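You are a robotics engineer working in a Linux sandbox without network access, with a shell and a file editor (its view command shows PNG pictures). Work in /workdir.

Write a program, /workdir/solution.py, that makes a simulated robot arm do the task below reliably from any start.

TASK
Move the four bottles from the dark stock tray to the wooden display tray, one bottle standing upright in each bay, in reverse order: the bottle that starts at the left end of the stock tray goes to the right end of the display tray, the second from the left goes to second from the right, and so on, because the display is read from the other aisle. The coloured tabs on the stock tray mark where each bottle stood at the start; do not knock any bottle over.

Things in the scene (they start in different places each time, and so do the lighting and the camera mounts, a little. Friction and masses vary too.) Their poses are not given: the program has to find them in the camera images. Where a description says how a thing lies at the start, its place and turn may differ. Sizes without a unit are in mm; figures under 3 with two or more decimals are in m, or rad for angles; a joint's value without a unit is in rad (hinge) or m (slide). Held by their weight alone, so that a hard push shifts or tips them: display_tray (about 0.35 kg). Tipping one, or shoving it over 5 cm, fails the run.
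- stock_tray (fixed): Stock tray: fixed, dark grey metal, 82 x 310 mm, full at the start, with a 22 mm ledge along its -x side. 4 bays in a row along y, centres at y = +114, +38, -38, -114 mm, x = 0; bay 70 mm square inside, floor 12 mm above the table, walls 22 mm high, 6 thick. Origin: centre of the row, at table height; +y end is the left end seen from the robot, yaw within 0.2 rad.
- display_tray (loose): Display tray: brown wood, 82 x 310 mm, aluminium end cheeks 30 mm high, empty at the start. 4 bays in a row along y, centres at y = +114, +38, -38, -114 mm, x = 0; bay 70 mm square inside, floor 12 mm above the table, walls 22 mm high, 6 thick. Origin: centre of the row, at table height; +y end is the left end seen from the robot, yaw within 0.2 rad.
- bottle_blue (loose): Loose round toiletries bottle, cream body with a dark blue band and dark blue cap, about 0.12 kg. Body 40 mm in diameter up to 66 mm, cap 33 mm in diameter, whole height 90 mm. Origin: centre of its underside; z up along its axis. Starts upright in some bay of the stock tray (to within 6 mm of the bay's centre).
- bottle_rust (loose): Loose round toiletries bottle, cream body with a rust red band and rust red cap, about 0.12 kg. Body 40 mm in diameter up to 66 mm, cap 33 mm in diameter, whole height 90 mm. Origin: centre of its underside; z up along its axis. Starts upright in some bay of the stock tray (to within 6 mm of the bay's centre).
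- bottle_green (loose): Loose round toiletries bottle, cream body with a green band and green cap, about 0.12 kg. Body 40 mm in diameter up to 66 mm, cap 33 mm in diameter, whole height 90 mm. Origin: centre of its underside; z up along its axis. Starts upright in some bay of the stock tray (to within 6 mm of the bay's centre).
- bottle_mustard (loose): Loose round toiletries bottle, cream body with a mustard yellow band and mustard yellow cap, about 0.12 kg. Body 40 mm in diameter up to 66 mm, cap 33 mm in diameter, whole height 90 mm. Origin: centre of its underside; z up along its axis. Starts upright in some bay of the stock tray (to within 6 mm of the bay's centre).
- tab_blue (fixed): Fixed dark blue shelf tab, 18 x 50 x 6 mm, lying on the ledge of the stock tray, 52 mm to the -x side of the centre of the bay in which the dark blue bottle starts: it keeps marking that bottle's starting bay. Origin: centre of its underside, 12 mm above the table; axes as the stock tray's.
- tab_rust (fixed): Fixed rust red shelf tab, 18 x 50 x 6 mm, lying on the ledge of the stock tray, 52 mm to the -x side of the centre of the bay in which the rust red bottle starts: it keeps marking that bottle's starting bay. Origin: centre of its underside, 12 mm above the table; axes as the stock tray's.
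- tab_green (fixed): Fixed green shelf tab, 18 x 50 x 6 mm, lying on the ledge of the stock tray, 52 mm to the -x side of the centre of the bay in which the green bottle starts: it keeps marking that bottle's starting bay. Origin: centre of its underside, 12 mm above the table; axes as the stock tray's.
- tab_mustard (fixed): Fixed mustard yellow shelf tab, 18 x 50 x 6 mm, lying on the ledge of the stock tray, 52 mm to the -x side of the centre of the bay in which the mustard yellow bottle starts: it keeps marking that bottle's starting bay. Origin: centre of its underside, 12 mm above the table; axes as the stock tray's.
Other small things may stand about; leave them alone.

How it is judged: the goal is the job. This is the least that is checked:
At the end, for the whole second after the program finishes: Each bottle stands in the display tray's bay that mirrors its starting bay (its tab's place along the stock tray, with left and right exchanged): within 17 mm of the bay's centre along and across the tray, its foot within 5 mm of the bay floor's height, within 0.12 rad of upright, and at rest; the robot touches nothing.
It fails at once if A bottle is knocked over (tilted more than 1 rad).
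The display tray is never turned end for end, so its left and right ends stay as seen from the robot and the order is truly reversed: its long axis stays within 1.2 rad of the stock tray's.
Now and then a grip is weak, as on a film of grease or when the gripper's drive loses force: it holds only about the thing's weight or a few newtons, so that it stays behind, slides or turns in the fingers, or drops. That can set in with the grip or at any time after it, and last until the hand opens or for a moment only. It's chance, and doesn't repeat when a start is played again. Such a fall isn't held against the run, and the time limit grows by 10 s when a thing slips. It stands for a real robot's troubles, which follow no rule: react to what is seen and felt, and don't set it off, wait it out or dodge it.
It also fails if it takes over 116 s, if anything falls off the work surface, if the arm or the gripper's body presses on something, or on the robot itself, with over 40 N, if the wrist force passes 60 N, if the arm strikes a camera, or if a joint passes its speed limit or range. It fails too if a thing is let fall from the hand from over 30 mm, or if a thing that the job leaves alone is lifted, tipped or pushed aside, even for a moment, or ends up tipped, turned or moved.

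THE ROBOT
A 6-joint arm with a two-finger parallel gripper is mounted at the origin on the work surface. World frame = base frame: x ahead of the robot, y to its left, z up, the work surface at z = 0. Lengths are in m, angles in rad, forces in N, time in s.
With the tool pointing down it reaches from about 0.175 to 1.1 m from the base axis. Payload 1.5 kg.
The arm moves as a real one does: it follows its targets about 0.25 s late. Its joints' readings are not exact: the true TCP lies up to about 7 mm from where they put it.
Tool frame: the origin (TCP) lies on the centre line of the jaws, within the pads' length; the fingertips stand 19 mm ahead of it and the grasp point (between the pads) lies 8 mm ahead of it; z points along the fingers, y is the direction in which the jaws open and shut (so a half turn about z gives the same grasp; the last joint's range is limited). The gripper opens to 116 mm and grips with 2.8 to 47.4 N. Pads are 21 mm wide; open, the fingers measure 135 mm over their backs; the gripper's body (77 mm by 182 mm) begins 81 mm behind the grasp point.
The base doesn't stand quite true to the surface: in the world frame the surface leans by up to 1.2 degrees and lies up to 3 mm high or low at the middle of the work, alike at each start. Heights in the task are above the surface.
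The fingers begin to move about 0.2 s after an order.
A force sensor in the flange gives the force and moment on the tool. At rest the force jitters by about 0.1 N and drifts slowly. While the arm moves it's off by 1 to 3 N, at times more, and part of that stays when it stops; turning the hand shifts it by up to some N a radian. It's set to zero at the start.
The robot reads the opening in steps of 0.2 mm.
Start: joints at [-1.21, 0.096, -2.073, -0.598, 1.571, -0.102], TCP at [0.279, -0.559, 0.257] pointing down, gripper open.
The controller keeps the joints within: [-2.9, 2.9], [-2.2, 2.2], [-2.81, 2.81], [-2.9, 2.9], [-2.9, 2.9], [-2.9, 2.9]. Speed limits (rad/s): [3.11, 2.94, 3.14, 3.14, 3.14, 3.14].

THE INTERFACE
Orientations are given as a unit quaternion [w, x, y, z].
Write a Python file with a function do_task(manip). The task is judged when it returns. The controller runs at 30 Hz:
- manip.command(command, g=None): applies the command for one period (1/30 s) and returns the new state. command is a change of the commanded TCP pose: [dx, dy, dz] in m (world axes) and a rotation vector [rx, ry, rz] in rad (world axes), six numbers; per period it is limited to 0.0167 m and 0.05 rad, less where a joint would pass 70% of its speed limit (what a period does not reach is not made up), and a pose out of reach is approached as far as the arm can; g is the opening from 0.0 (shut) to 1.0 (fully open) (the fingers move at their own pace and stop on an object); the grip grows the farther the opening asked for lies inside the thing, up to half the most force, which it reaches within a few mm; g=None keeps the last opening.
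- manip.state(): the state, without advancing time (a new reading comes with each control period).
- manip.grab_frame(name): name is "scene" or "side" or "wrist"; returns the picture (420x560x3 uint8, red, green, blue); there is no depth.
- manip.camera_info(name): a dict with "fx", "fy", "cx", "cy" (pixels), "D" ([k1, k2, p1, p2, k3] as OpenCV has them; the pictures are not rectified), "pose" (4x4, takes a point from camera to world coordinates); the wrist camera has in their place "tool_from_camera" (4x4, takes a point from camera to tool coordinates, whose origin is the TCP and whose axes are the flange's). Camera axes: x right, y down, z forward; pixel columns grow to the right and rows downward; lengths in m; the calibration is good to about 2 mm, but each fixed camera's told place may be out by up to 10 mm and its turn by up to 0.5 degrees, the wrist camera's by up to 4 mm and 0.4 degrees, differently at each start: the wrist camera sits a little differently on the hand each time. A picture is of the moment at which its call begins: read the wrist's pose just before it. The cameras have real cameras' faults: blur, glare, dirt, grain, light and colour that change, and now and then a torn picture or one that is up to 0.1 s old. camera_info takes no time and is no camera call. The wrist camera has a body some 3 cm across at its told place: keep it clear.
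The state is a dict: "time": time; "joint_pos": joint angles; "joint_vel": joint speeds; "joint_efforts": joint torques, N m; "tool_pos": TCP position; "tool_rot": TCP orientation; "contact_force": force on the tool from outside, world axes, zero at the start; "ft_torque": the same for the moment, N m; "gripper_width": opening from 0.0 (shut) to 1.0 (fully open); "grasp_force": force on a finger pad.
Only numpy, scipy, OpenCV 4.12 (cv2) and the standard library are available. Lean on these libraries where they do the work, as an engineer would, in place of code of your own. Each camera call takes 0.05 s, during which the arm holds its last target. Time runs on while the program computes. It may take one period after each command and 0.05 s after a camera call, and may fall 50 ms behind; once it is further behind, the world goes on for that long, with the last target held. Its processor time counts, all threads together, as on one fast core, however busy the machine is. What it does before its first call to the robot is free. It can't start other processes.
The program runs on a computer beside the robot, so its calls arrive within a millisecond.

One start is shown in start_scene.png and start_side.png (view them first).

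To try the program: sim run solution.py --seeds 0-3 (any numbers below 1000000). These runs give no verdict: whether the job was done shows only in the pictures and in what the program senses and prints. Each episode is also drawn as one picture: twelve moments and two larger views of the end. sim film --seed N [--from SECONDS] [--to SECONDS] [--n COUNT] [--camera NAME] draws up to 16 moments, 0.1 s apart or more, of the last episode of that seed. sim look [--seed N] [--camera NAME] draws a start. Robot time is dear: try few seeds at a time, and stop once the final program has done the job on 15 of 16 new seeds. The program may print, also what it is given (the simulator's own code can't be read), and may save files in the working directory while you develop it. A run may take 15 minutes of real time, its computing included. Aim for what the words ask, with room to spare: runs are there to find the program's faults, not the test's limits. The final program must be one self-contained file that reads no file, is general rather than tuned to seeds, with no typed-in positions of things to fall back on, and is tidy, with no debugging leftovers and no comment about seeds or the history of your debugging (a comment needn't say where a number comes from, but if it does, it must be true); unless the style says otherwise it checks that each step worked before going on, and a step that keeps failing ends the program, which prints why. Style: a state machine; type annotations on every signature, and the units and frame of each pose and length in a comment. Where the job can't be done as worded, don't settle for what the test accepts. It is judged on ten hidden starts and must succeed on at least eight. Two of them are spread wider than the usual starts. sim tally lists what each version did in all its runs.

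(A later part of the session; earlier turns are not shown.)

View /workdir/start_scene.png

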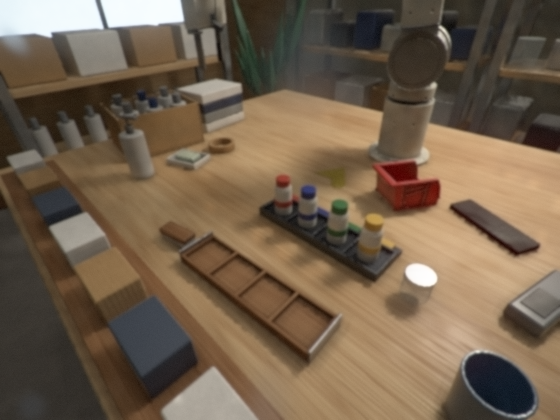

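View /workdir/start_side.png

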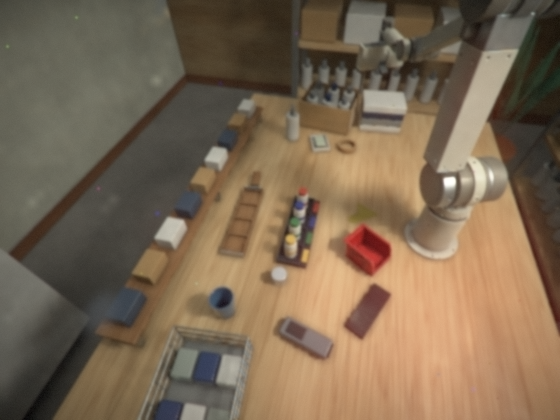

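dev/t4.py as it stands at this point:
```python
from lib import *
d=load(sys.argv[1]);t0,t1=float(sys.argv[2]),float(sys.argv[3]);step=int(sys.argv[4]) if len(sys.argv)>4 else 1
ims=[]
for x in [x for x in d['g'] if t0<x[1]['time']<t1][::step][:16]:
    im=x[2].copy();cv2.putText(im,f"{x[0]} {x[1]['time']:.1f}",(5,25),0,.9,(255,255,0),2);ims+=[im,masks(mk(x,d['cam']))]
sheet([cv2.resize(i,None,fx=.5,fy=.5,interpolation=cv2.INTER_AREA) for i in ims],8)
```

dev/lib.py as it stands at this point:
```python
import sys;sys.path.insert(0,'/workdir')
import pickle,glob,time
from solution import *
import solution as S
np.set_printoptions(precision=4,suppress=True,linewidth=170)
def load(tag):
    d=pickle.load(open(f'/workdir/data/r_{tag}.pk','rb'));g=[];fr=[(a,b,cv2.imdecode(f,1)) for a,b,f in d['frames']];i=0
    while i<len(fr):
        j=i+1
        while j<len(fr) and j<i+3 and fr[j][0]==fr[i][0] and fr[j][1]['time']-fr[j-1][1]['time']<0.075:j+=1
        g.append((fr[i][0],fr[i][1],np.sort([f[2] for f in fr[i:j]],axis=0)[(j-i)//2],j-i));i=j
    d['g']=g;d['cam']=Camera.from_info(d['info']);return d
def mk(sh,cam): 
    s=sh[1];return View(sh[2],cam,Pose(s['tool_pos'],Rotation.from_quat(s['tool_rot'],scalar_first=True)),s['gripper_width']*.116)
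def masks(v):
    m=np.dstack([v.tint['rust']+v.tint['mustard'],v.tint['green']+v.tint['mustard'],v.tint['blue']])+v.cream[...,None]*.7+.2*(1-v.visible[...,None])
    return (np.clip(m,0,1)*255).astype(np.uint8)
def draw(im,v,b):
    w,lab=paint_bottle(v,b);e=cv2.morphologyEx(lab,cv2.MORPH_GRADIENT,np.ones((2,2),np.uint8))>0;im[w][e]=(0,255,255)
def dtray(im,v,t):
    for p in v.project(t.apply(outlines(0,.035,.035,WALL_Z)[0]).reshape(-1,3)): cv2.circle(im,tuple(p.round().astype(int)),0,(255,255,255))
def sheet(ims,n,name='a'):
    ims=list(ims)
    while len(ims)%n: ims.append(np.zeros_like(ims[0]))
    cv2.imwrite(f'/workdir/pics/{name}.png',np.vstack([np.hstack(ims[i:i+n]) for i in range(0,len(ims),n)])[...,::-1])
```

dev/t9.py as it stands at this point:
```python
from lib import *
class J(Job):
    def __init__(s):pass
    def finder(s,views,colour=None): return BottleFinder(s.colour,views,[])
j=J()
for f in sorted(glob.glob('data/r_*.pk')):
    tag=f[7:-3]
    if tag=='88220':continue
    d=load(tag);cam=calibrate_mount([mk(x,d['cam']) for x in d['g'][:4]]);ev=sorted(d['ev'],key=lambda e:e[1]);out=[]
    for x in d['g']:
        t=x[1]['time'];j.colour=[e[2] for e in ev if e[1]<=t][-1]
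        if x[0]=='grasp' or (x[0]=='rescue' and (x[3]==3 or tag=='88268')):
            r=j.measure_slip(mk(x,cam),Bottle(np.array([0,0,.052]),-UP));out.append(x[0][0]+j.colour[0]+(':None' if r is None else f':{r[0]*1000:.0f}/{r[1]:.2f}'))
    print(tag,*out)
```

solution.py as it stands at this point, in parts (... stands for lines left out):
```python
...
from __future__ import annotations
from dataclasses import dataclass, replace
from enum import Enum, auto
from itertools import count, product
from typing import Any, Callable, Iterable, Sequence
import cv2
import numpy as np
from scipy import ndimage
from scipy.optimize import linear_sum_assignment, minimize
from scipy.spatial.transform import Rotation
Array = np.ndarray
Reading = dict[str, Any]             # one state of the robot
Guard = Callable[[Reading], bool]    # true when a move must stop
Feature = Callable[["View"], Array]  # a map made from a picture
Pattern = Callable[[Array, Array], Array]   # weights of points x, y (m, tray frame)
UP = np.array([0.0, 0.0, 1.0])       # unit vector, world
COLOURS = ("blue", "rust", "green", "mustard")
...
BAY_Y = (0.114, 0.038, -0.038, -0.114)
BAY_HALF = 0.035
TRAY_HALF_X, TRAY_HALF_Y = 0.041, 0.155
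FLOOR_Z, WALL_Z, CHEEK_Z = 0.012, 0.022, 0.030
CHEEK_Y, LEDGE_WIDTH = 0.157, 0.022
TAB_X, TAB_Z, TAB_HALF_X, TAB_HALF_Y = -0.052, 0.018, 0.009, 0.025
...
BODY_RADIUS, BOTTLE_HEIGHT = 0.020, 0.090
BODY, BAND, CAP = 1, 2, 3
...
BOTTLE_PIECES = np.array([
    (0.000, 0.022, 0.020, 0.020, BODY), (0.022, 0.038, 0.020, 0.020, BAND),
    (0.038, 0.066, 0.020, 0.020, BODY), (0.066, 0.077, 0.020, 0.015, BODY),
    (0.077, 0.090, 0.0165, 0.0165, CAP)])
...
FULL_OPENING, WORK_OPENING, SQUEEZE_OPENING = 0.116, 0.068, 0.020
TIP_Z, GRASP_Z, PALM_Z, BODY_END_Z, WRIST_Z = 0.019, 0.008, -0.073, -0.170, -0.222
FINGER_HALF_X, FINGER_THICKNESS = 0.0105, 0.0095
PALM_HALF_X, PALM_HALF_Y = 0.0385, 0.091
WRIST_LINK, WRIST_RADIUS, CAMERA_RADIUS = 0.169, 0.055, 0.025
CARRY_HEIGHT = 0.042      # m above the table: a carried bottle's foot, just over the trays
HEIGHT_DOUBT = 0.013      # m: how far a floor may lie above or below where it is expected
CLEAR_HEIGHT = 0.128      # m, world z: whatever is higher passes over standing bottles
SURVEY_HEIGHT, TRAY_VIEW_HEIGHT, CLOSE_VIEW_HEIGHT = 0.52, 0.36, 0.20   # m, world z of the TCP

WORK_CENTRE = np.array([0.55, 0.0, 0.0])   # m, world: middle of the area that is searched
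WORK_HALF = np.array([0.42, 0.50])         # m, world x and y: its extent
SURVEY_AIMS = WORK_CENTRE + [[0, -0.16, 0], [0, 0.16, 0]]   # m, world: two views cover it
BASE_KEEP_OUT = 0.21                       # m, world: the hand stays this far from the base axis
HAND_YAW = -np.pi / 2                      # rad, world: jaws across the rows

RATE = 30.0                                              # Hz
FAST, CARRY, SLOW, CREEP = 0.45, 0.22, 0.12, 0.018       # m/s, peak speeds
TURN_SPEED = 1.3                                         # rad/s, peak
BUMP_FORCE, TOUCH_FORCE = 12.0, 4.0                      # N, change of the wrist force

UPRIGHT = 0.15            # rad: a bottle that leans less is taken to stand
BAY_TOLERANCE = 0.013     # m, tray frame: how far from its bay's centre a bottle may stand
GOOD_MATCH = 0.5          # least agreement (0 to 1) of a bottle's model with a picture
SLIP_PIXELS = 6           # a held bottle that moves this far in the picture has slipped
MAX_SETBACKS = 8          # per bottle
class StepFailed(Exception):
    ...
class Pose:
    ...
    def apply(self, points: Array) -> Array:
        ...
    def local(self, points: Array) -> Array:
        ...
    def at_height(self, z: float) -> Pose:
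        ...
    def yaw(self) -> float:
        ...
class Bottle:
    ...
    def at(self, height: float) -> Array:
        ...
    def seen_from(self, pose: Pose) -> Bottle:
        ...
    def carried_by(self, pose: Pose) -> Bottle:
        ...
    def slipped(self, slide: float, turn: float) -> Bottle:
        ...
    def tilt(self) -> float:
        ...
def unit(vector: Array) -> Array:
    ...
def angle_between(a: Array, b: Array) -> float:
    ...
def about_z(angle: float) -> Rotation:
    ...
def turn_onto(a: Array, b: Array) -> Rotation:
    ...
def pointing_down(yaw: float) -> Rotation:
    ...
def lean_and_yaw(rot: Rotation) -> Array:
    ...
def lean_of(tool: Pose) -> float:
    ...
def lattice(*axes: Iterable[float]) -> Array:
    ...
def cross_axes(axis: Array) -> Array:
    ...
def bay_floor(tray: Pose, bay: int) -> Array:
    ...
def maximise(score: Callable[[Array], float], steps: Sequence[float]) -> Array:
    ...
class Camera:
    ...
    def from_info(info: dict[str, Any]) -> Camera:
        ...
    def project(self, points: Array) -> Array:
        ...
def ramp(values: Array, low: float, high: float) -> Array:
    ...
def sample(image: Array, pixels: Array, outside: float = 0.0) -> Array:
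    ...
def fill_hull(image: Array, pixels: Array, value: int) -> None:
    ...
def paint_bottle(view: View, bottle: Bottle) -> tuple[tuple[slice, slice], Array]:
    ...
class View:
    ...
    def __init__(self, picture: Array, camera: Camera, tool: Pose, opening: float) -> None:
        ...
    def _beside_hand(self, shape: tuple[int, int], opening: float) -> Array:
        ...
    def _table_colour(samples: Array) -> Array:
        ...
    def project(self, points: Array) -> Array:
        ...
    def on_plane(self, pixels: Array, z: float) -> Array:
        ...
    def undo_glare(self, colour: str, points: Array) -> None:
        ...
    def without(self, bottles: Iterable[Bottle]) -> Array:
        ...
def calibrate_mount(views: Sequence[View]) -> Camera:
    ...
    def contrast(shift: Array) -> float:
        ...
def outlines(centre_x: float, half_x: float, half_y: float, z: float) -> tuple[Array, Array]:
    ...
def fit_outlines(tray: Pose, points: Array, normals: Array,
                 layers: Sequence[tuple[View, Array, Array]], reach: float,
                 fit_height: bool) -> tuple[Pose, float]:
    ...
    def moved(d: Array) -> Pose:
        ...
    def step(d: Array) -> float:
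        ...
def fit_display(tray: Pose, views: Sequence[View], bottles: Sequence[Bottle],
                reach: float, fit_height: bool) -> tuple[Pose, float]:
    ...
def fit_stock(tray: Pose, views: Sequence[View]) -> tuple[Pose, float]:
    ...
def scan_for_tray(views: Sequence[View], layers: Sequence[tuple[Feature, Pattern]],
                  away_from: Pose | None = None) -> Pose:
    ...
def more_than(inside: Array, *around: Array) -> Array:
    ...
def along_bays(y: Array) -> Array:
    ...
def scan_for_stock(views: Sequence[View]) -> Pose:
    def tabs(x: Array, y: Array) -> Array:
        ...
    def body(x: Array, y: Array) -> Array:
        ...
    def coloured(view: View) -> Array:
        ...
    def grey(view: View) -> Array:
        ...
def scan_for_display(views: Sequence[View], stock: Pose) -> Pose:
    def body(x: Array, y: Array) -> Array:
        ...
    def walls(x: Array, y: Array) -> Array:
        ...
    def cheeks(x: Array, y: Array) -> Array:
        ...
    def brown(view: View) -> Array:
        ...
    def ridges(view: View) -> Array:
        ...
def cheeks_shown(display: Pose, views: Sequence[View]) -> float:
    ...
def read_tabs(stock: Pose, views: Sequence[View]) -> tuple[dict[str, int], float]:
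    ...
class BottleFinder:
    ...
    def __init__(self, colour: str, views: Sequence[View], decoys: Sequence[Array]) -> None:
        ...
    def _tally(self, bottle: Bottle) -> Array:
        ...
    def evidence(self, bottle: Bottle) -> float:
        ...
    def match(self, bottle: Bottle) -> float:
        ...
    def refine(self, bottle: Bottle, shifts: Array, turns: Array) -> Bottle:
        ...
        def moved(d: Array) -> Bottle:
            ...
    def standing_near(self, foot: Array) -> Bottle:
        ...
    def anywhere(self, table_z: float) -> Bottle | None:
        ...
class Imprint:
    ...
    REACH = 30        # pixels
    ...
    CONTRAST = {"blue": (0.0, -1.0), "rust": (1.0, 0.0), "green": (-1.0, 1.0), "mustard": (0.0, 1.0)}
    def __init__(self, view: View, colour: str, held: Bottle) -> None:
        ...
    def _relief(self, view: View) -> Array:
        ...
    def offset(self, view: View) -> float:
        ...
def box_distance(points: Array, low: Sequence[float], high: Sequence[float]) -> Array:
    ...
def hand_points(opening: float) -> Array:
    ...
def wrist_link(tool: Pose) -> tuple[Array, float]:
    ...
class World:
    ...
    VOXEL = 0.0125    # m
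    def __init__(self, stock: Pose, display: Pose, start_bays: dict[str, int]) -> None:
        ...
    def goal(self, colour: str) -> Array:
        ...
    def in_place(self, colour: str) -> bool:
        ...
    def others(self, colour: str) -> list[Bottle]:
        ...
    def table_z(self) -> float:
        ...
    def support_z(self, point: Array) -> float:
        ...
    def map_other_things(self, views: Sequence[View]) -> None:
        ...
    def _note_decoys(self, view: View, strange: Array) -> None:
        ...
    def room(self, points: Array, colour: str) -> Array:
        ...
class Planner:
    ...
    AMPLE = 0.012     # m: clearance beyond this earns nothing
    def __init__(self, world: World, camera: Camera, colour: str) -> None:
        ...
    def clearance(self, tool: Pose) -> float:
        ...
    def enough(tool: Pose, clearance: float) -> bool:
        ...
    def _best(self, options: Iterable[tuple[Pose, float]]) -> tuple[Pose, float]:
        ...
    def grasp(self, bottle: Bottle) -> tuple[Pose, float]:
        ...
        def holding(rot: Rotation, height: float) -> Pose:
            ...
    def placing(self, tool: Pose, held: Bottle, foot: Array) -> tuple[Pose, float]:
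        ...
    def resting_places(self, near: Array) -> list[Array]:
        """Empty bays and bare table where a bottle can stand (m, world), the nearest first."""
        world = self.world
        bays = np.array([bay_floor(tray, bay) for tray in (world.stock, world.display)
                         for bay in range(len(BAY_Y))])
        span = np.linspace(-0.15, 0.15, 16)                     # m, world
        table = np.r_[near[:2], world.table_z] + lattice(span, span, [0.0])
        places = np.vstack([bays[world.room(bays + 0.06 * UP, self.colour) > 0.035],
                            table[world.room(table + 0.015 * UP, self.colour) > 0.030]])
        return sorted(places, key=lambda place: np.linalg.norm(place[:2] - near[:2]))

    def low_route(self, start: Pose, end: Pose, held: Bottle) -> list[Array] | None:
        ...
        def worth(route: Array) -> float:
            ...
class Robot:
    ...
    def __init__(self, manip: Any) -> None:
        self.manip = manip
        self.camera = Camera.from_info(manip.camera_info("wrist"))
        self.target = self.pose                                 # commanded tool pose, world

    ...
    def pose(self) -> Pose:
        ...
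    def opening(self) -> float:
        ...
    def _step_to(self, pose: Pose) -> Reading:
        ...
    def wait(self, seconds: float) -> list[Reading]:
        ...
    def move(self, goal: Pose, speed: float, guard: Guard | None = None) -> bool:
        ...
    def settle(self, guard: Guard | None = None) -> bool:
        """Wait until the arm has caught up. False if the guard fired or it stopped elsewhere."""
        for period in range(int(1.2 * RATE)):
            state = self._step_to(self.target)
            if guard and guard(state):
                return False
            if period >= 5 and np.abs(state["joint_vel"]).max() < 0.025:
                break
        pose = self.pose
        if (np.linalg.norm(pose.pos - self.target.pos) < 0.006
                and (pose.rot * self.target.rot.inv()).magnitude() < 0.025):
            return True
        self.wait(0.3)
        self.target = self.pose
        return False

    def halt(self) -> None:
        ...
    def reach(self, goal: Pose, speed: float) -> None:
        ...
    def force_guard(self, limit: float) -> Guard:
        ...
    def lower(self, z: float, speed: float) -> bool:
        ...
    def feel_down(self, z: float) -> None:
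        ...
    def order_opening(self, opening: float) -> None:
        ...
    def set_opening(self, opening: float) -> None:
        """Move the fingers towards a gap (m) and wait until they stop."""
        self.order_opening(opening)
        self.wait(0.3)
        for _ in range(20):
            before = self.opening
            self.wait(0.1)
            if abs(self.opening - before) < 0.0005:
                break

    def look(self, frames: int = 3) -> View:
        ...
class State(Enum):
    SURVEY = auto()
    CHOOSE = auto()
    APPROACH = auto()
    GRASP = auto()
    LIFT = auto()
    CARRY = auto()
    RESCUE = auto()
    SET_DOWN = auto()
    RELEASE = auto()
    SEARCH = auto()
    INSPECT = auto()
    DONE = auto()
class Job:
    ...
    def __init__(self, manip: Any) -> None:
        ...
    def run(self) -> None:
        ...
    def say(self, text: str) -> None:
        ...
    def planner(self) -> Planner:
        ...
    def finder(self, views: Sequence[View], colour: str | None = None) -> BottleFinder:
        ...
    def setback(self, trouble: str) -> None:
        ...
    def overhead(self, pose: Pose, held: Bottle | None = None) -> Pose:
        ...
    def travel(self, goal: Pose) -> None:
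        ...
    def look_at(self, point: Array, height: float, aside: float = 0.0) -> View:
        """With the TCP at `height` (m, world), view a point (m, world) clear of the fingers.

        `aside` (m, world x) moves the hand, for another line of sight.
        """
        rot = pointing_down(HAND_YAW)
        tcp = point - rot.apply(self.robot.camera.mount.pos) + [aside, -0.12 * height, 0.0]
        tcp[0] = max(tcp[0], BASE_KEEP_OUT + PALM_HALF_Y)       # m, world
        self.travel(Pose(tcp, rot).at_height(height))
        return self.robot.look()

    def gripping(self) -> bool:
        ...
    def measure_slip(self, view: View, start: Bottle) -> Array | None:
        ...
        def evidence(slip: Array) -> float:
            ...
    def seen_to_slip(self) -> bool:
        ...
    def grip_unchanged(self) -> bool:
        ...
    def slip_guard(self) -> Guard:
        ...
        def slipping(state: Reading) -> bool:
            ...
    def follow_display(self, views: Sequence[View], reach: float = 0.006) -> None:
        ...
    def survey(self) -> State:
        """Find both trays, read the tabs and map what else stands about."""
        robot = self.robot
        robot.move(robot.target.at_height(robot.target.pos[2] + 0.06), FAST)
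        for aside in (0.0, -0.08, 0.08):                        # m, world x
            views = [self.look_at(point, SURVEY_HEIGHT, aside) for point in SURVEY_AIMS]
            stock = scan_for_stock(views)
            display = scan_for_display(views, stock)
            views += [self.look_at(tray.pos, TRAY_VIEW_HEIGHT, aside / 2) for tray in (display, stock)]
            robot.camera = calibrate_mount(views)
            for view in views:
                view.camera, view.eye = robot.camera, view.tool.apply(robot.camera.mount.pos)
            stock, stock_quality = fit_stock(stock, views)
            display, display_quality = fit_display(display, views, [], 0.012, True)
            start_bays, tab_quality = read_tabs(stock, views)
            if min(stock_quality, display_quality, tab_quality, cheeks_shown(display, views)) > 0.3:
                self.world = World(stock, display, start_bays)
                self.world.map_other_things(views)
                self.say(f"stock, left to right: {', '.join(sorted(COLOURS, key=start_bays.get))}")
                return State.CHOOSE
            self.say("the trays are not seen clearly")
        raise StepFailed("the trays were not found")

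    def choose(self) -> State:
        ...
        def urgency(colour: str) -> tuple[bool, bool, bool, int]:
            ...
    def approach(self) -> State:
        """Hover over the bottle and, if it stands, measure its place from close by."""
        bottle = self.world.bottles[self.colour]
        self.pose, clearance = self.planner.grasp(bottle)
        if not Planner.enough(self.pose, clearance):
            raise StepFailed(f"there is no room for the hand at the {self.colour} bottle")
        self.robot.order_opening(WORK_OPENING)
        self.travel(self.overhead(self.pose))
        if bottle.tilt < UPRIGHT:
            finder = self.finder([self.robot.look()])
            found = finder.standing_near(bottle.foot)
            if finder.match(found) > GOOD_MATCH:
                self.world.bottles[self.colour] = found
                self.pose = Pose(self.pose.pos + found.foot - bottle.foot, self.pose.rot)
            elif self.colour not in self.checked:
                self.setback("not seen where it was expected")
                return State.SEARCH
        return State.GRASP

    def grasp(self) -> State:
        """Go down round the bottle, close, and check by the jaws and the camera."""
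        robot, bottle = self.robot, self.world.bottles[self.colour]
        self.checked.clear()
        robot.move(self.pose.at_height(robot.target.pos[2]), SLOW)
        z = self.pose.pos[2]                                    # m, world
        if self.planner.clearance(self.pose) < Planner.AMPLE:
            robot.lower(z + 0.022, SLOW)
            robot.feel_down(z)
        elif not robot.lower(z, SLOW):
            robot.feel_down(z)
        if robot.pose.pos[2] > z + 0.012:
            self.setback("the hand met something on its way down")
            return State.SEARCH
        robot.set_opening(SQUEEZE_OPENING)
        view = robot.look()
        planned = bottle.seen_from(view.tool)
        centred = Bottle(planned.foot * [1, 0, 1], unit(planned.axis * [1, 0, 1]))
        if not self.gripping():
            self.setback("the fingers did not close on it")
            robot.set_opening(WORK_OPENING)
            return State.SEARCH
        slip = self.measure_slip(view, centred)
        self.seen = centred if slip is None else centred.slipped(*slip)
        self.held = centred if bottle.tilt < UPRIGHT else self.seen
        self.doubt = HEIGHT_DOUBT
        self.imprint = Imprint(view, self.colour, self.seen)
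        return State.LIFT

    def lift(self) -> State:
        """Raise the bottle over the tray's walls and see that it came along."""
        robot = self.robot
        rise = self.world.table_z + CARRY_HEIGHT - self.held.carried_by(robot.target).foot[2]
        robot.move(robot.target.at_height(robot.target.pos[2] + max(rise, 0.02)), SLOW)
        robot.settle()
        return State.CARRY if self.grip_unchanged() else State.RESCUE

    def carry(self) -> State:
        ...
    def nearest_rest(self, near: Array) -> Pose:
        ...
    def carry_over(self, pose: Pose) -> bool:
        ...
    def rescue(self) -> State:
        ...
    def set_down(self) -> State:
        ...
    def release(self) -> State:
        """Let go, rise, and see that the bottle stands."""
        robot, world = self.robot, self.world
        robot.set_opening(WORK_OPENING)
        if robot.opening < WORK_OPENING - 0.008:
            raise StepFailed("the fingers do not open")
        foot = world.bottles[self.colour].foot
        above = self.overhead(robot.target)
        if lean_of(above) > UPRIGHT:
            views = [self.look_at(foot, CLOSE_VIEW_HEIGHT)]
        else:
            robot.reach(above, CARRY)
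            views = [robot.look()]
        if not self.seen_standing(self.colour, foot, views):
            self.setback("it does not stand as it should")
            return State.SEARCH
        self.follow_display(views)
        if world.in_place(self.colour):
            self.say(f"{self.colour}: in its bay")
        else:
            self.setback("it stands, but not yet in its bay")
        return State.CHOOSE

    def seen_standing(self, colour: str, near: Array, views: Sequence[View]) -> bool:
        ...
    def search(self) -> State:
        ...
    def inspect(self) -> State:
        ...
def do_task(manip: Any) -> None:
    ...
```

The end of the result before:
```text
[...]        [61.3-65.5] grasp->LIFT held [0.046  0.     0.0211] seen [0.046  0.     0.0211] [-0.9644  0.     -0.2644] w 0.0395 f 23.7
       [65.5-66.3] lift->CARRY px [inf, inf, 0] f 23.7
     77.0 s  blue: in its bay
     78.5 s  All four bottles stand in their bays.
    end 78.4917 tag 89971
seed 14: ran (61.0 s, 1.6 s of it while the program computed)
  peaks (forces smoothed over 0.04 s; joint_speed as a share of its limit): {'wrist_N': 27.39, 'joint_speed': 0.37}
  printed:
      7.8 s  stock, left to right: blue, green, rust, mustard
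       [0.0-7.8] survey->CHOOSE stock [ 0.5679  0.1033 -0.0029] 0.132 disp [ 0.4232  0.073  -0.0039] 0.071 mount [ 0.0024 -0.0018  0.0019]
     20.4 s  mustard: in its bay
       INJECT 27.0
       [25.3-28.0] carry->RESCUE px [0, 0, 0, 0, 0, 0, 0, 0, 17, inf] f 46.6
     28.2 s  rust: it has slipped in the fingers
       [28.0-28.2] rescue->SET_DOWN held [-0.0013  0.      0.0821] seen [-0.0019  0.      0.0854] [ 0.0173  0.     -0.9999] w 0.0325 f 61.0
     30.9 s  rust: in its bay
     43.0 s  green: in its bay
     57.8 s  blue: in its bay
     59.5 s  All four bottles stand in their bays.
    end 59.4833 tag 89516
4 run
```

```bash
cd /workdir; python3 dev/t4.py 88268 61 75 1; sim film --seed 10 --from 72 --to 108 --n 16; ls -t pics | head
```

View /workdir/pics/a.png

View /workdir/pics/part_4_10.png

```text
picture: /workdir/pics/part_4_10.png
part_4_10.png
a.png
film_25_14.png
film_25_13.png
film_25_10.png
film_25_9.png
part_3_10.png
b.png
film_21_12.png
film_21_11.png
```

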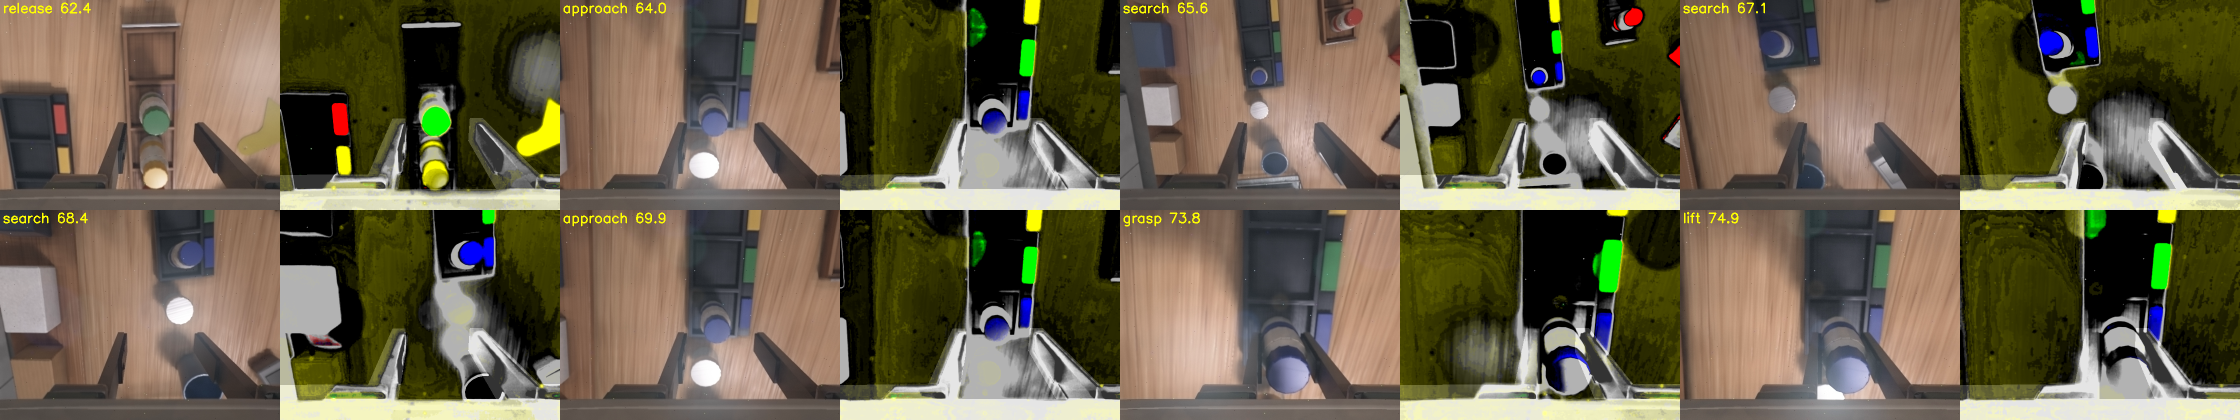

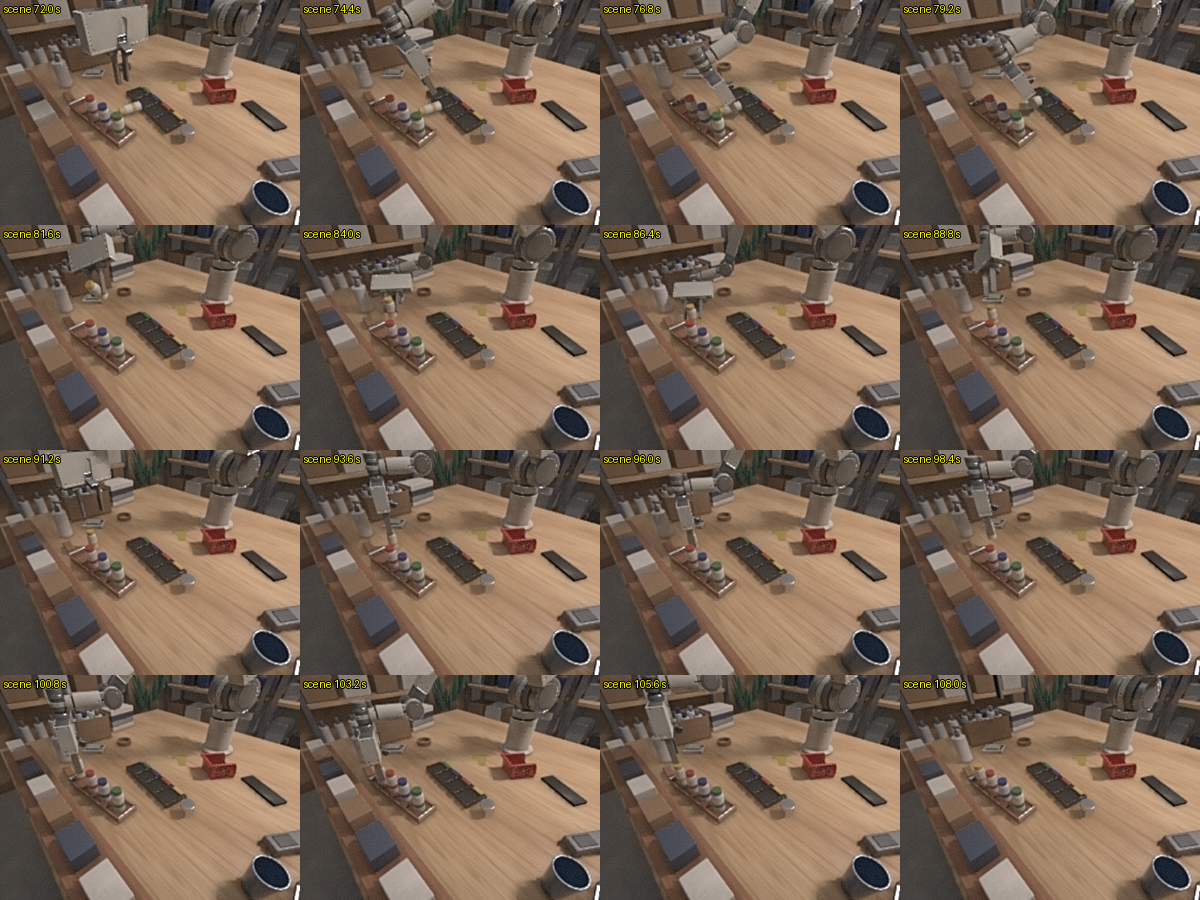

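```bash
cd /workdir; python3 - <<'E'
exec(open('dev/ed.py').read())
rep('''        self.wait(0.3)
        for _ in range(20):''','''        self.wait(0.3)
        self.await_fingers()

    def await_fingers(self) -> None:
        for _ in range(20):''')
rep('''        robot = self.robot
        view = robot.look()
        if not self.gripping():''','''        robot = self.robot
        robot.await_fingers()
        view = robot.look()
        if not self.gripping():''')
rep('''        robot.set_opening(WORK_OPENING)
        if robot.opening < WORK_OPENING - 0.008:
            raise StepFailed("the fingers do not open")
''','''        robot.open_hand()
''')
rep('''            robot.set_opening(WORK_OPENING)
            return State.SEARCH''','''            robot.open_hand()
            return State.SEARCH''')
rep('''    def await_fingers(''','''    def open_hand(self) -> None:
        for _ in range(4):
            self.set_opening(WORK_OPENING)
            if self.opening > WORK_OPENING - 0.008:
                return
        raise StepFailed("the fingers do not open")

    def await_fingers(''')
rep('''        self.travel(self.overhead(self.pose))
''','''        self.travel(self.overhead(self.pose))
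        if self.robot.opening < WORK_OPENING - 0.008:
            self.robot.open_hand()
''')
rep("span = np.linspace(-0.15, 0.15, 16) ","span = np.linspace(-0.16, 0.16, 17) ")
rep("self.colour) > 0.030]])","self.colour) > 0.027]])")
rep('''        self.travel(Pose(tcp, rot).at_height(height))
''','''        for camera in self.robot.fixed_cameras:
            away = tcp[:2] - camera[:2]
            tcp[:2] = camera[:2] + unit(away) * max(np.linalg.norm(away), CAMERA_KEEP_OUT)
        self.travel(Pose(tcp, rot).at_height(height))
''')
rep('''HAND_YAW =''','''CAMERA_KEEP_OUT = 0.22                     # m, world x-y: a raised TCP from a fixed camera
HAND_YAW =''')
rep('''        self.target = self.pose                                 # commanded''','''        self.fixed_cameras = [np.asarray(manip.camera_info(name)["pose"])[:3, 3]
                              for name in ("scene", "side")]    # m, world
        self.target = self.pose                                 # commanded''')
save()
E
cat > dev/t10.py <<'E'
from lib import *
for f in sorted(glob.glob('data/r_*.pk')):
    tag=f[7:-3]
    if tag=='88220':continue
    d=load(tag);g=d['g'][:4];cam=calibrate_mount([mk(x,d['cam']) for x in g]);V=[mk(x,cam) for x in g]
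    st=scan_for_stock(V[:2]);di=scan_for_display(V[:2],st)
    s2,q=fit_stock(st,V);d2,q2=fit_display(di,V,[],.012,True);bays,q3=read_tabs(s2,V)
    W=World(s2,d2,bays);W.map_other_things(V);out=[]
    for c in sorted(COLOURS,key=bays.get)[::-1]:
        P=Planner(W,cam,c);p,c1=P.grasp(W.bottles[c]);held=W.bottles[c].seen_from(p);e,c2=P.placing(p,held,W.goal(c))
        z=e.pos[2]+.03;r=P.low_route(p.at_height(z),e.at_height(z),held);W.bottles[c]=Bottle(W.goal(c),UP)
        out.append(f'{c1*1000:3.0f}/{c2*1000:3.0f} y{p.yaw:.1f}/{e.yaw:.1f} r{None if r is None else len(r)} |')
    print(tag,np.array([q,q2,q3,cheeks_shown(d2,V)]).round(2),*out)
E
python3 dev/t10.py; awk 'length>100{print FILENAME":"NR": "length}' solution.py; sed -n '/^class Robot/,$p' solution.py
```

```text
87085 [0.74 0.78 1.   1.  ]  14/ 19 y-1.2/-1.2 r3 |  19/ 19 y-0.8/-0.8 r1 |  12/ 12 y0.0/0.0 r1 |  12/ 11 y-0.4/-0.8 rNone |
87151 [0.55 0.8  1.   0.93]  19/ 11 y-1.7/-0.2 rNone |  19/ 11 y-1.7/-1.7 r3 |  19/ 14 y-1.7/-1.7 r1 |  19/ 19 y-1.7/-1.7 r3 |
88003 [0.63 0.68 1.   0.73]  19/ 19 y-1.6/-1.6 r3 |  19/ 19 y-1.6/-1.6 r3 |  19/ 19 y-1.6/-1.6 r1 |  19/ 19 y-1.6/-1.6 r3 |
88060 [0.54 0.82 1.   1.  ]  19/ 11 y-1.6/-0.4 r3 |  19/ 16 y-1.6/-0.4 rNone |  19/ 12 y-1.6/-0.0 rNone |  19/ -6 y-1.6/-0.4 rNone |
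88268 [0.65 0.71 1.   1.  ]  19/ 19 y-1.4/-1.4 r1 |  19/ 19 y-1.4/-1.4 r1 |  19/ 19 y-1.4/-1.4 r3 |   4/ 19 y-1.4/-1.4 r3 |
88321 [0.7  0.62 1.   1.  ]  19/ 19 y-1.7/-1.7 r3 |  19/ 19 y-1.7/-1.7 r3 |  19/ 19 y-1.7/-1.7 r3 |  19/ 19 y-1.7/-1.7 r1 |
88572 [0.67 0.68 1.   1.  ]  19/ 17 y-1.7/-1.7 r3 |  19/ 19 y-1.7/-1.7 r3 |  19/ 19 y-1.7/-1.7 r1 |  19/ 19 y-1.7/-1.7 r1 |
89316 [0.59 0.7  1.   0.85]  19/ 17 y-1.7/-1.7 r3 |  19/ 19 y-1.7/-1.7 r3 |  19/ 19 y-1.7/-1.7 r1 |  13/ 19 y-1.7/-1.7 r3 |
89516 [0.75 0.6  1.   1.  ]  19/ 19 y-1.5/-1.5 r3 |  19/ 19 y-1.5/-0.7 r1 |  19/ 19 y-1.5/-1.5 r1 |   9/ 15 y-1.5/-1.9 r3 |
89553 [0.56 0.45 1.   1.  ]  19/ 10 y-1.0/0.2 rNone |  19/ 13 y-1.8/-0.2 rNone |  19/ 14 y-1.8/-2.1 rNone |  15/ 12 y-1.8/-1.8 r3 |
89604 [0.77 0.74 1.   1.  ]  12/ 16 y-0.8/-1.2 r3 |  19/ 19 y-1.6/-1.6 r1 |  13/ 19 y-1.6/-1.6 r1 |  11/ 16 y-0.5/-1.2 rNone |
89971 [0.64 0.67 1.   1.  ]  19/ 19 y-1.7/-1.7 r3 |  19/ 19 y-1.7/-1.7 r1 |  19/ 19 y-1.7/-1.7 r3 |  11/ 12 y-1.7/-1.7 r3 |
91328 [0.58 0.69 1.   1.  ]  19/ 11 y-1.5/-0.4 rNone |  19/ 15 y-1.5/-1.5 r1 |  19/ 19 y-1.5/-1.5 r3 |   5/ 18 y-1.5/-1.5 r3 |
solution.py:479: 101
solution.py:581: 101
solution.py:601: 101
solution.py:704: 101
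solution.py:1067: 101
solution.py:1093: 101
solution.py:1107: 103
solution.py:1245: 101
class Robot:
    """Smooth, guarded moves, the gripper, and wrist pictures."""

    def __init__(self, manip: Any) -> None:
        self.manip = manip
        self.camera = Camera.from_info(manip.camera_info("wrist"))
        self.fixed_cameras = [np.asarray(manip.camera_info(name)["pose"])[:3, 3]
                              for name in ("scene", "side")]    # m, world
        self.target = self.pose                                 # commanded tool pose, world

    @property
    def pose(self) -> Pose:
        """Measured tool pose (world)."""
        state = self.manip.state()
        return Pose(np.array(state["tool_pos"]),
                    Rotation.from_quat(state["tool_rot"], scalar_first=True))

    @property
    def opening(self) -> float:
        """Measured gap between the pads (m)."""
        return float(self.manip.state()["gripper_width"]) * FULL_OPENING

    def _step_to(self, pose: Pose) -> Reading:
        command = np.r_[pose.pos - self.target.pos, (pose.rot * self.target.rot.inv()).as_rotvec()]
        self.target = pose
        return self.manip.command(command)

    def wait(self, seconds: float) -> list[Reading]:
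        return [self._step_to(self.target) for _ in range(round(seconds * RATE))]

    def move(self, goal: Pose, speed: float, guard: Guard | None = None) -> bool:
        """Move straight to `goal` (world). False if the guard stopped the move."""
        start, turn_from = self.target.pos, lean_and_yaw(self.target.rot)
        shift, turn = goal.pos - start, lean_and_yaw(goal.rot) - turn_from
        cruise = max(np.linalg.norm(shift) / speed, np.linalg.norm(turn) / TURN_SPEED) * RATE
        if cruise < 0.01:
            return True
        ease = min(9, int(cruise) + 2)                          # periods to gather speed
        pace = np.convolve(np.ones(int(cruise) + 1), np.ones(ease))
        for share in np.cumsum(pace) / pace.sum():
            angles = turn_from + share * turn
            rot = Rotation.from_rotvec(angles[:3]) * pointing_down(angles[3])
            state = self._step_to(Pose(start + share * shift, rot))
            if guard and guard(state):
                return False
        return True

    def settle(self, guard: Guard | None = None) -> bool:
        """Wait until the arm has caught up. False if the guard fired or it stopped elsewhere."""
        for period in range(int(1.2 * RATE)):
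            state = self._step_to(self.target)
            if guard and guard(state):
                return False
            if period >= 5 and np.abs(state["joint_vel"]).max() < 0.025:
                break
        pose = self.pose
        if (np.linalg.norm(pose.pos - self.target.pos) < 0.006
                and (pose.rot * self.target.rot.inv()).magnitude() < 0.025):
            return True
        self.wait(0.3)
        self.target = self.pose
        return False

    def halt(self) -> None:
        """Take back the part of the commanded motion that the arm has not yet made."""
        lag = self.target.pos - self.pose.pos                   # m, world
        periods = int(np.linalg.norm(lag) / 0.015) + 1
        for _ in range(min(periods, 4)):                        # more than that is not mere lag
            self._step_to(Pose(self.target.pos - lag / periods, self.target.rot))

    def reach(self, goal: Pose, speed: float) -> None:
        """Move through free space to `goal` (world) and check the arrival."""
        for _ in range(3):
            self.move(goal, speed)
            if self.settle():
                return
        raise StepFailed(f"the arm does not reach {goal.pos.round(3)}")

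    def force_guard(self, limit: float) -> Guard:
        """A guard that fires when the wrist force differs from now by `limit` (N)."""
        rest = np.mean([state["contact_force"] for state in self.wait(0.1)], axis=0)
        return lambda state: bool(np.linalg.norm(state["contact_force"] - rest) > limit)

    def lower(self, z: float, speed: float) -> bool:
        """Take the TCP down to z (m, world), if it is higher. False if it bumped into something."""
        if z >= self.target.pos[2]:
            return True
        bumped = self.force_guard(BUMP_FORCE)
        if self.move(self.target.at_height(z), speed, bumped) and self.settle(bumped):
            return True
        self.halt()
        self.reach(self.target.at_height(self.target.pos[2] + 0.004), SLOW)
        return False

    def feel_down(self, z: float) -> None:
        """Creep down until a lasting touch is felt or the TCP is at z (m, world)."""
        for _ in range(4):
            touched = self.force_guard(TOUCH_FORCE)
            if self.move(self.target.at_height(z), CREEP, touched) and self.settle(touched):
                return
            self.halt()
            if touched(self.wait(0.07)[-1]):
                self._step_to(self.target.at_height(self.target.pos[2] + 0.001))
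                return

    def order_opening(self, opening: float) -> None:
        """Start the fingers towards a gap (m)."""
        self.manip.command(np.zeros(6), opening / FULL_OPENING)

    def set_opening(self, opening: float) -> None:
        """Move the fingers towards a gap (m) and wait until they stop."""
        self.order_opening(opening)
        self.wait(0.3)
        self.await_fingers()

    def open_hand(self) -> None:
        for _ in range(4):
            self.set_opening(WORK_OPENING)
            if self.opening > WORK_OPENING - 0.008:
                return
        raise StepFailed("the fingers do not open")

    def await_fingers(self) -> None:
        for _ in range(20):
            before = self.opening
            self.wait(0.1)
            if abs(self.opening - before) < 0.0005:
                break

    def look(self, frames: int = 3) -> View:
        """A view from the median of some frames, which drops grain and a torn frame."""
        pose = self.pose
        pictures = np.sort([self.manip.grab_frame("wrist") for _ in range(frames)], axis=0)
        return View(pictures[frames // 2], self.camera, pose, self.opening)


# ---------------------------------------------------------------- the job

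class State(Enum):
    SURVEY = auto()
    CHOOSE = auto()
    APPROACH = auto()
    GRASP = auto()
    LIFT = auto()
    CARRY = auto()
    RESCUE = auto()
    SET_DOWN = auto()
    RELEASE = auto()
    SEARCH = auto()
    INSPECT = auto()
    DONE = auto()


class Job:
    """The state machine: each state is a method that returns the next state."""

    world: World
    colour: str       # the bottle being dealt with
    pose: Pose        # world: the tool pose planned for grasping or setting down
    held: Bottle      # tool frame: how the bottle sits in the hand
    seen: Bottle      # tool frame: the camera's reading of that, to measure slips from
    doubt: float      # m: how far off the height at which it will touch down may be
    imprint: Imprint  # its look in the hand, to notice slips by

    def __init__(self, manip: Any) -> None:
        self.robot = Robot(manip)
        self.setbacks = dict.fromkeys(COLOURS, 0)
        self.checked: set[str] = set()      # bottles looked for since the hand last went down

    def run(self) -> None:
        handlers = {
            State.SURVEY: self.survey, State.CHOOSE: self.choose, State.APPROACH: self.approach,
            State.GRASP: self.grasp, State.LIFT: self.lift, State.CARRY: self.carry,
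            State.RESCUE: self.rescue, State.SET_DOWN: self.set_down, State.RELEASE: self.release,
            State.SEARCH: self.search, State.INSPECT: self.inspect}
        state = State.SURVEY
        try:
            while state is not State.DONE:
                state = handlers[state]()
        except StepFailed as failure:
            self.say(f"Stopped in {state.name}: {failure}.")

    # ---- helpers

    def say(self, text: str) -> None:
        print(f"{self.robot.manip.state()['time']:5.1f} s  {text}")

    @property
    def planner(self) -> Planner:
        return Planner(self.world, self.robot.camera, self.colour)

    def finder(self, views: Sequence[View], colour: str | None = None) -> BottleFinder:
        colour = colour or self.colour
        return BottleFinder(colour, views, self.world.decoys[colour])

    def setback(self, trouble: str) -> None:
        self.say(f"{self.colour}: {trouble}")
        self.setbacks[self.colour] += 1
        if self.setbacks[self.colour] > MAX_SETBACKS:
            raise StepFailed(f"too many setbacks with the {self.colour} bottle, last: {trouble}")

    def overhead(self, pose: Pose, held: Bottle | None = None) -> Pose:
        """The pose (world) raised until hand, wrist and held bottle pass over standing bottles."""
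        lowest = min(pose.apply(hand_points(WORK_OPENING))[:, 2].min(),
                     wrist_link(pose)[0][:, 2].min() - WRIST_RADIUS)
        if held is not None:
            bottle = held.carried_by(pose)
            lowest = min(lowest, bottle.foot[2] - BODY_RADIUS * np.sin(bottle.tilt))
        rise = max(CLEAR_HEIGHT - lowest, 0.0)
        return pose.at_height(pose.pos[2] + rise)

    def travel(self, goal: Pose) -> None:
        """Take the empty hand up, then across to `goal` (world)."""
        start = self.overhead(self.robot.target)
        if start.pos[2] - self.robot.target.pos[2] > 0.005:
            self.robot.move(start, CARRY)
            self.robot.wait(0.15)
        self.robot.reach(goal, FAST)

    def look_at(self, point: Array, height: float, aside: float = 0.0) -> View:
        """With the TCP at `height` (m, world), view a point (m, world) clear of the fingers.

        `aside` (m, world x) moves the hand, for another line of sight.
        """
        rot = pointing_down(HAND_YAW)
        tcp = point - rot.apply(self.robot.camera.mount.pos) + [aside, -0.12 * height, 0.0]
        tcp[0] = max(tcp[0], BASE_KEEP_OUT + PALM_HALF_Y)       # m, world
        for camera in self.robot.fixed_cameras:
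            away = tcp[:2] - camera[:2]
            tcp[:2] = camera[:2] + unit(away) * max(np.linalg.norm(away), CAMERA_KEEP_OUT)
        self.travel(Pose(tcp, rot).at_height(height))
        return self.robot.look()

    def gripping(self) -> bool:
        return 0.028 < self.robot.opening < 0.050

    def measure_slip(self, view: View, start: Bottle) -> Array | None:
        """Slide (m) and turn (rad) of the held bottle from `start` (tool frame), if it is seen."""
        view.undo_glare(self.colour, view.tool.apply(lattice(
            [0.0], [-0.008, 0.0, 0.008], np.linspace(-0.045, 0.08, 60))))
        finder = self.finder([view])

        def evidence(slip: Array) -> float:
            return finder.evidence(start.slipped(*slip).carried_by(view.tool))

        slip = max(lattice(np.arange(-0.021, 0.06, 0.007), np.linspace(-0.9, 0.9, 13)), key=evidence)
        slip = slip + maximise(lambda d: evidence(slip + d), np.array([0.003, 0.07]))
        seen = finder.match(start.slipped(*slip).carried_by(view.tool)) > GOOD_MATCH
        return slip if seen else None

    def seen_to_slip(self) -> bool:
        """Whether two frames in a row show the bottle moved in the hand."""
        return all(self.imprint.offset(self.robot.look(frames=1)) > SLIP_PIXELS for _ in range(2))

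    def grip_unchanged(self) -> bool:
        return self.gripping() and not self.seen_to_slip()

    def slip_guard(self) -> Guard:
        """A guard that fires on a bump, a change in the jaws, or a bottle seen to move in them."""
        bumped, opening = self.robot.force_guard(BUMP_FORCE), self.robot.opening
        periods = count(1)

        def slipping(state: Reading) -> bool:
            return (bumped(state) or abs(self.robot.opening - opening) > 0.002
                    or (next(periods) % 5 == 0 and self.seen_to_slip()))

        return slipping

    def follow_display(self, views: Sequence[View], reach: float = 0.006) -> None:
        """The display tray is loose: keep its pose up to date, looking `reach` (m) around."""
        world = self.world
        tray, quality = fit_display(world.display, views, list(world.bottles.values()), reach, False)
        if quality > 0.3:
            world.display = tray

    # ---- states

    def survey(self) -> State:
        """Find both trays, read the tabs and map what else stands about."""
        robot = self.robot
        robot.move(robot.target.at_height(robot.target.pos[2] + 0.06), FAST)
        for aside in (0.0, -0.08, 0.08):                        # m, world x
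            views = [self.look_at(point, SURVEY_HEIGHT, aside) for point in SURVEY_AIMS]
            stock = scan_for_stock(views)
            display = scan_for_display(views, stock)
            views += [self.look_at(tray.pos, TRAY_VIEW_HEIGHT, aside / 2) for tray in (display, stock)]
            robot.camera = calibrate_mount(views)
            for view in views:
                view.camera, view.eye = robot.camera, view.tool.apply(robot.camera.mount.pos)
            stock, stock_quality = fit_stock(stock, views)
            display, display_quality = fit_display(display, views, [], 0.012, True)
            start_bays, tab_quality = read_tabs(stock, views)
            if min(stock_quality, display_quality, tab_quality, cheeks_shown(display, views)) > 0.3:
                self.world = World(stock, display, start_bays)
                self.world.map_other_things(views)
                self.say(f"stock, left to right: {', '.join(sorted(COLOURS, key=start_bays.get))}")
                return State.CHOOSE
            self.say("the trays are not seen clearly")
        raise StepFailed("the trays were not found")

    def choose(self) -> State:
        """Go from the stock tray's right end, which leaves the way free.

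        A bottle that blocks another's bay goes first, and so does a fallen one, unless the
        hand has no room there yet.
        """
        world = self.world
        waiting = [colour for colour in COLOURS if not world.in_place(colour)]
        if not waiting:
            return State.INSPECT

        def urgency(colour: str) -> tuple[bool, bool, bool, int]:
            bottle = world.bottles[colour]
            in_the_way = any(np.linalg.norm(bottle.at(0.045)[:2] - world.goal(other)[:2]) < 0.075
                             for other in waiting if other != colour)
            fallen = bottle.tilt > UPRIGHT
            planner = Planner(world, self.robot.camera, colour)
            within_reach = not fallen or planner.enough(*planner.grasp(bottle))
            return within_reach, in_the_way, fallen, world.start_bays[colour]

        self.colour = max(waiting, key=urgency)
        return State.APPROACH

    def approach(self) -> State:
        """Hover over the bottle and, if it stands, measure its place from close by."""
        bottle = self.world.bottles[self.colour]
        self.pose, clearance = self.planner.grasp(bottle)
        if not Planner.enough(self.pose, clearance):
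            raise StepFailed(f"there is no room for the hand at the {self.colour} bottle")
        self.robot.order_opening(WORK_OPENING)
        self.travel(self.overhead(self.pose))
        if self.robot.opening < WORK_OPENING - 0.008:
            self.robot.open_hand()
        if bottle.tilt < UPRIGHT:
            finder = self.finder([self.robot.look()])
            found = finder.standing_near(bottle.foot)
            if finder.match(found) > GOOD_MATCH:
                self.world.bottles[self.colour] = found
                self.pose = Pose(self.pose.pos + found.foot - bottle.foot, self.pose.rot)
            elif self.colour not in self.checked:
                self.setback("not seen where it was expected")
                return State.SEARCH
        return State.GRASP

    def grasp(self) -> State:
        """Go down round the bottle, close, and check by the jaws and the camera."""
        robot, bottle = self.robot, self.world.bottles[self.colour]
        self.checked.clear()
        robot.move(self.pose.at_height(robot.target.pos[2]), SLOW)
        z = self.pose.pos[2]                                    # m, world
        if self.planner.clearance(self.pose) < Planner.AMPLE:
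            robot.lower(z + 0.022, SLOW)
            robot.feel_down(z)
        elif not robot.lower(z, SLOW):
            robot.feel_down(z)
        if robot.pose.pos[2] > z + 0.012:
            self.setback("the hand met something on its way down")
            return State.SEARCH
        robot.set_opening(SQUEEZE_OPENING)
        view = robot.look()
        planned = bottle.seen_from(view.tool)
        centred = Bottle(planned.foot * [1, 0, 1], unit(planned.axis * [1, 0, 1]))
        if not self.gripping():
            self.setback("the fingers did not close on it")
            robot.open_hand()
            return State.SEARCH
        slip = self.measure_slip(view, centred)
        self.seen = centred if slip is None else centred.slipped(*slip)
        self.held = centred if bottle.tilt < UPRIGHT else self.seen
        self.doubt = HEIGHT_DOUBT
        self.imprint = Imprint(view, self.colour, self.seen)
        return State.LIFT

    def lift(self) -> State:
        """Raise the bottle over the tray's walls and see that it came along."""
        robot = self.robot
        rise = self.world.table_z + CARRY_HEIGHT - self.held.carried_by(robot.target).foot[2]
        robot.move(robot.target.at_height(robot.target.pos[2] + max(rise, 0.02)), SLOW)
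        robot.settle()
        return State.CARRY if self.grip_unchanged() else State.RESCUE

    def carry(self) -> State:
        """Take the bottle to its bay or, if the hand has no room there, to a place to regrasp."""
        robot, planner = self.robot, self.planner
        goal = self.world.goal(self.colour)
        self.pose, clearance = planner.placing(robot.target, self.held, goal)
        if not planner.enough(self.pose, clearance):
            self.pose = self.nearest_rest(goal)
        arrived = self.carry_over(self.pose)
        if not self.grip_unchanged():
            return State.RESCUE
        if arrived:
            return State.SET_DOWN
        self.setback("the carry was interrupted")
        return State.LIFT

    def nearest_rest(self, near: Array) -> Pose:
        """The tool pose (world) that stands the held bottle as close to `near` (m) as can be."""
        planner = self.planner
        for place in planner.resting_places(near)[:40]:
            pose, clearance = planner.placing(self.robot.target, self.held, place)
            if clearance > 0.003:
                return pose
        raise StepFailed(f"there is no room to put the {self.colour} bottle down")

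    def carry_over(self, pose: Pose) -> bool:
        """Carry the bottle to above `pose` (world): low if there is a way, else over the top.

        False if the carry was stopped by a slip or a bump.
        """
        robot = self.robot
        start, route = robot.target, None
        foot_z = self.held.carried_by(pose).foot[2]             # m, world
        end = pose.at_height(pose.pos[2] + self.world.table_z + CARRY_HEIGHT - foot_z)
        level = start.at_height(end.pos[2])
        if all(lean_of(p) < 0.3 for p in (start, end)):
            route = self.planner.low_route(level, end, self.held)
        if route is not None:
            waypoints = [level, *(Pose(point, start.rot) for point in route), end]
        else:
            top = max(self.overhead(p, self.held).pos[2] for p in (start, end))
            waypoints = [start.at_height(top), end.at_height(top), end]
        guard = self.slip_guard()
        if all(robot.move(waypoint, CARRY, guard) for waypoint in waypoints) and robot.settle(guard):
            return True
        robot.halt()
        robot.settle()
        return False

    def rescue(self) -> State:
        """The grip has given way: put the bottle down close by, or look for it if it is gone."""
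        robot = self.robot
        robot.await_fingers()
        view = robot.look()
        if not self.gripping():
            self.setback("it has left the fingers")
            self.world.bottles[self.colour] = self.held.carried_by(robot.pose)
            return State.SEARCH
        self.setback("it has slipped in the fingers")
        slip = self.measure_slip(view, self.seen)
        if slip is None:        # go by whether the jaws hold body or cap, and feel for the rest
            tips_at = 0.075 if robot.opening < 0.036 else 0.050                  # m, bottle frame
            slip = np.array([tips_at - (TIP_Z * UP - self.held.foot) @ self.held.axis, 0.0])
            self.doubt = 2.5 * HEIGHT_DOUBT
        self.seen, self.held = self.seen.slipped(*slip), self.held.slipped(*slip)
        self.imprint = Imprint(view, self.colour, self.seen)
        bottle = self.held.carried_by(robot.pose)
        self.pose = self.nearest_rest(bottle.foot)
        place = self.held.carried_by(self.pose).foot
        if bottle.tilt < UPRIGHT and np.linalg.norm(place[:2] - bottle.foot[:2]) < 0.011:
            self.pose = robot.target.at_height(robot.target.pos[2] + place[2] - bottle.foot[2])
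            return State.SET_DOWN
        if self.carry_over(self.pose) and self.grip_unchanged():
            return State.SET_DOWN
        return State.RESCUE

    def set_down(self) -> State:
        """Lower the bottle until its foot is felt to touch, or must have in a weak grip."""
        robot = self.robot
        floor = self.pose.pos[2]                                # m, world: the TCP's z at touch
        start = robot.target
        robot.lower(floor + self.doubt, SLOW / 3)
        robot.feel_down(floor - self.doubt)
        early = robot.pose.pos[2] - floor                       # m
        if early > self.doubt + 0.002 and self.grip_unchanged():
            self.setback("it touches too early")
            # Either the tray has moved or the bottle hangs lower than thought: allow for both.
            self.held, self.doubt = self.held.slipped(early / 2, 0.0), early / 2 + 0.008
            robot.reach(start, SLOW)
            self.follow_display([robot.look()], 0.024)
            return State.CARRY
        self.world.bottles[self.colour] = self.held.carried_by(robot.pose)
        return State.RELEASE

    def release(self) -> State:
        """Let go, rise, and see that the bottle stands."""
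        robot, world = self.robot, self.world
        robot.open_hand()
        foot = world.bottles[self.colour].foot
        above = self.overhead(robot.target)
        if lean_of(above) > UPRIGHT:
            views = [self.look_at(foot, CLOSE_VIEW_HEIGHT)]
        else:
            robot.reach(above, CARRY)
            views = [robot.look()]
        if not self.seen_standing(self.colour, foot, views):
            self.setback("it does not stand as it should")
            return State.SEARCH
        self.follow_display(views)
        if world.in_place(self.colour):
            self.say(f"{self.colour}: in its bay")
        else:
            self.setback("it stands, but not yet in its bay")
        return State.CHOOSE

    def seen_standing(self, colour: str, near: Array, views: Sequence[View]) -> bool:
        """Whether the bottle stands where it was left (m, world); a lean would shift its cap."""
        finder = self.finder(views, colour)
        found = finder.standing_near(np.r_[near[:2], self.world.support_z(near)])
        if finder.match(found) < GOOD_MATCH or np.linalg.norm((found.foot - near)[:2]) > 0.009:
            return False
        self.world.bottles[colour] = found
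        return True

    def search(self) -> State:
        """Find the bottle wherever and however it lies: from high up, then twice from close by."""
        world = self.world
        last = world.bottles[self.colour].at(0.045)
        for point, height in [(last, TRAY_VIEW_HEIGHT), *product(SURVEY_AIMS, [SURVEY_HEIGHT])]:
            rough = self.finder([self.look_at(point, height)]).anywhere(world.table_z)
            if rough is None:
                continue
            views = [self.look_at(rough.at(0.045), CLOSE_VIEW_HEIGHT, aside)
                     for aside in (-0.07, 0.07)]                # m, world x
            found = self.finder(views).anywhere(world.table_z)
            if found is None:
                continue
            if found.tilt < UPRIGHT:
                middle = found.at(0.06)
                found = Bottle(np.r_[middle[:2], world.support_z(middle)], UP)
            world.bottles[self.colour] = found
            self.checked.add(self.colour)
            self.follow_display(views, 0.015)
            self.say(f"{self.colour}: found at {found.foot.round(3)}, tilt {found.tilt:.2f} rad")
            return State.CHOOSE
        raise StepFailed(f"the {self.colour} bottle is nowhere to be seen")

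    def inspect(self) -> State:
        """Look at the whole display tray; a doubtful bottle gets the search's closer look."""
        world = self.world
        views = [self.look_at(world.display.pos, TRAY_VIEW_HEIGHT)]
        self.follow_display(views)
        for colour in sorted(set(COLOURS) - self.checked):
            if not (self.seen_standing(colour, world.bottles[colour].foot, views)
                    and world.in_place(colour)):
                self.colour = colour
                self.setback("it does not pass the last look")
                return State.SEARCH
        if not all(map(world.in_place, COLOURS)):
            return State.CHOOSE
        self.say("All four bottles stand in their bays.")
        return State.DONE


def do_task(manip: Any) -> None:
    Job(manip).run()
```

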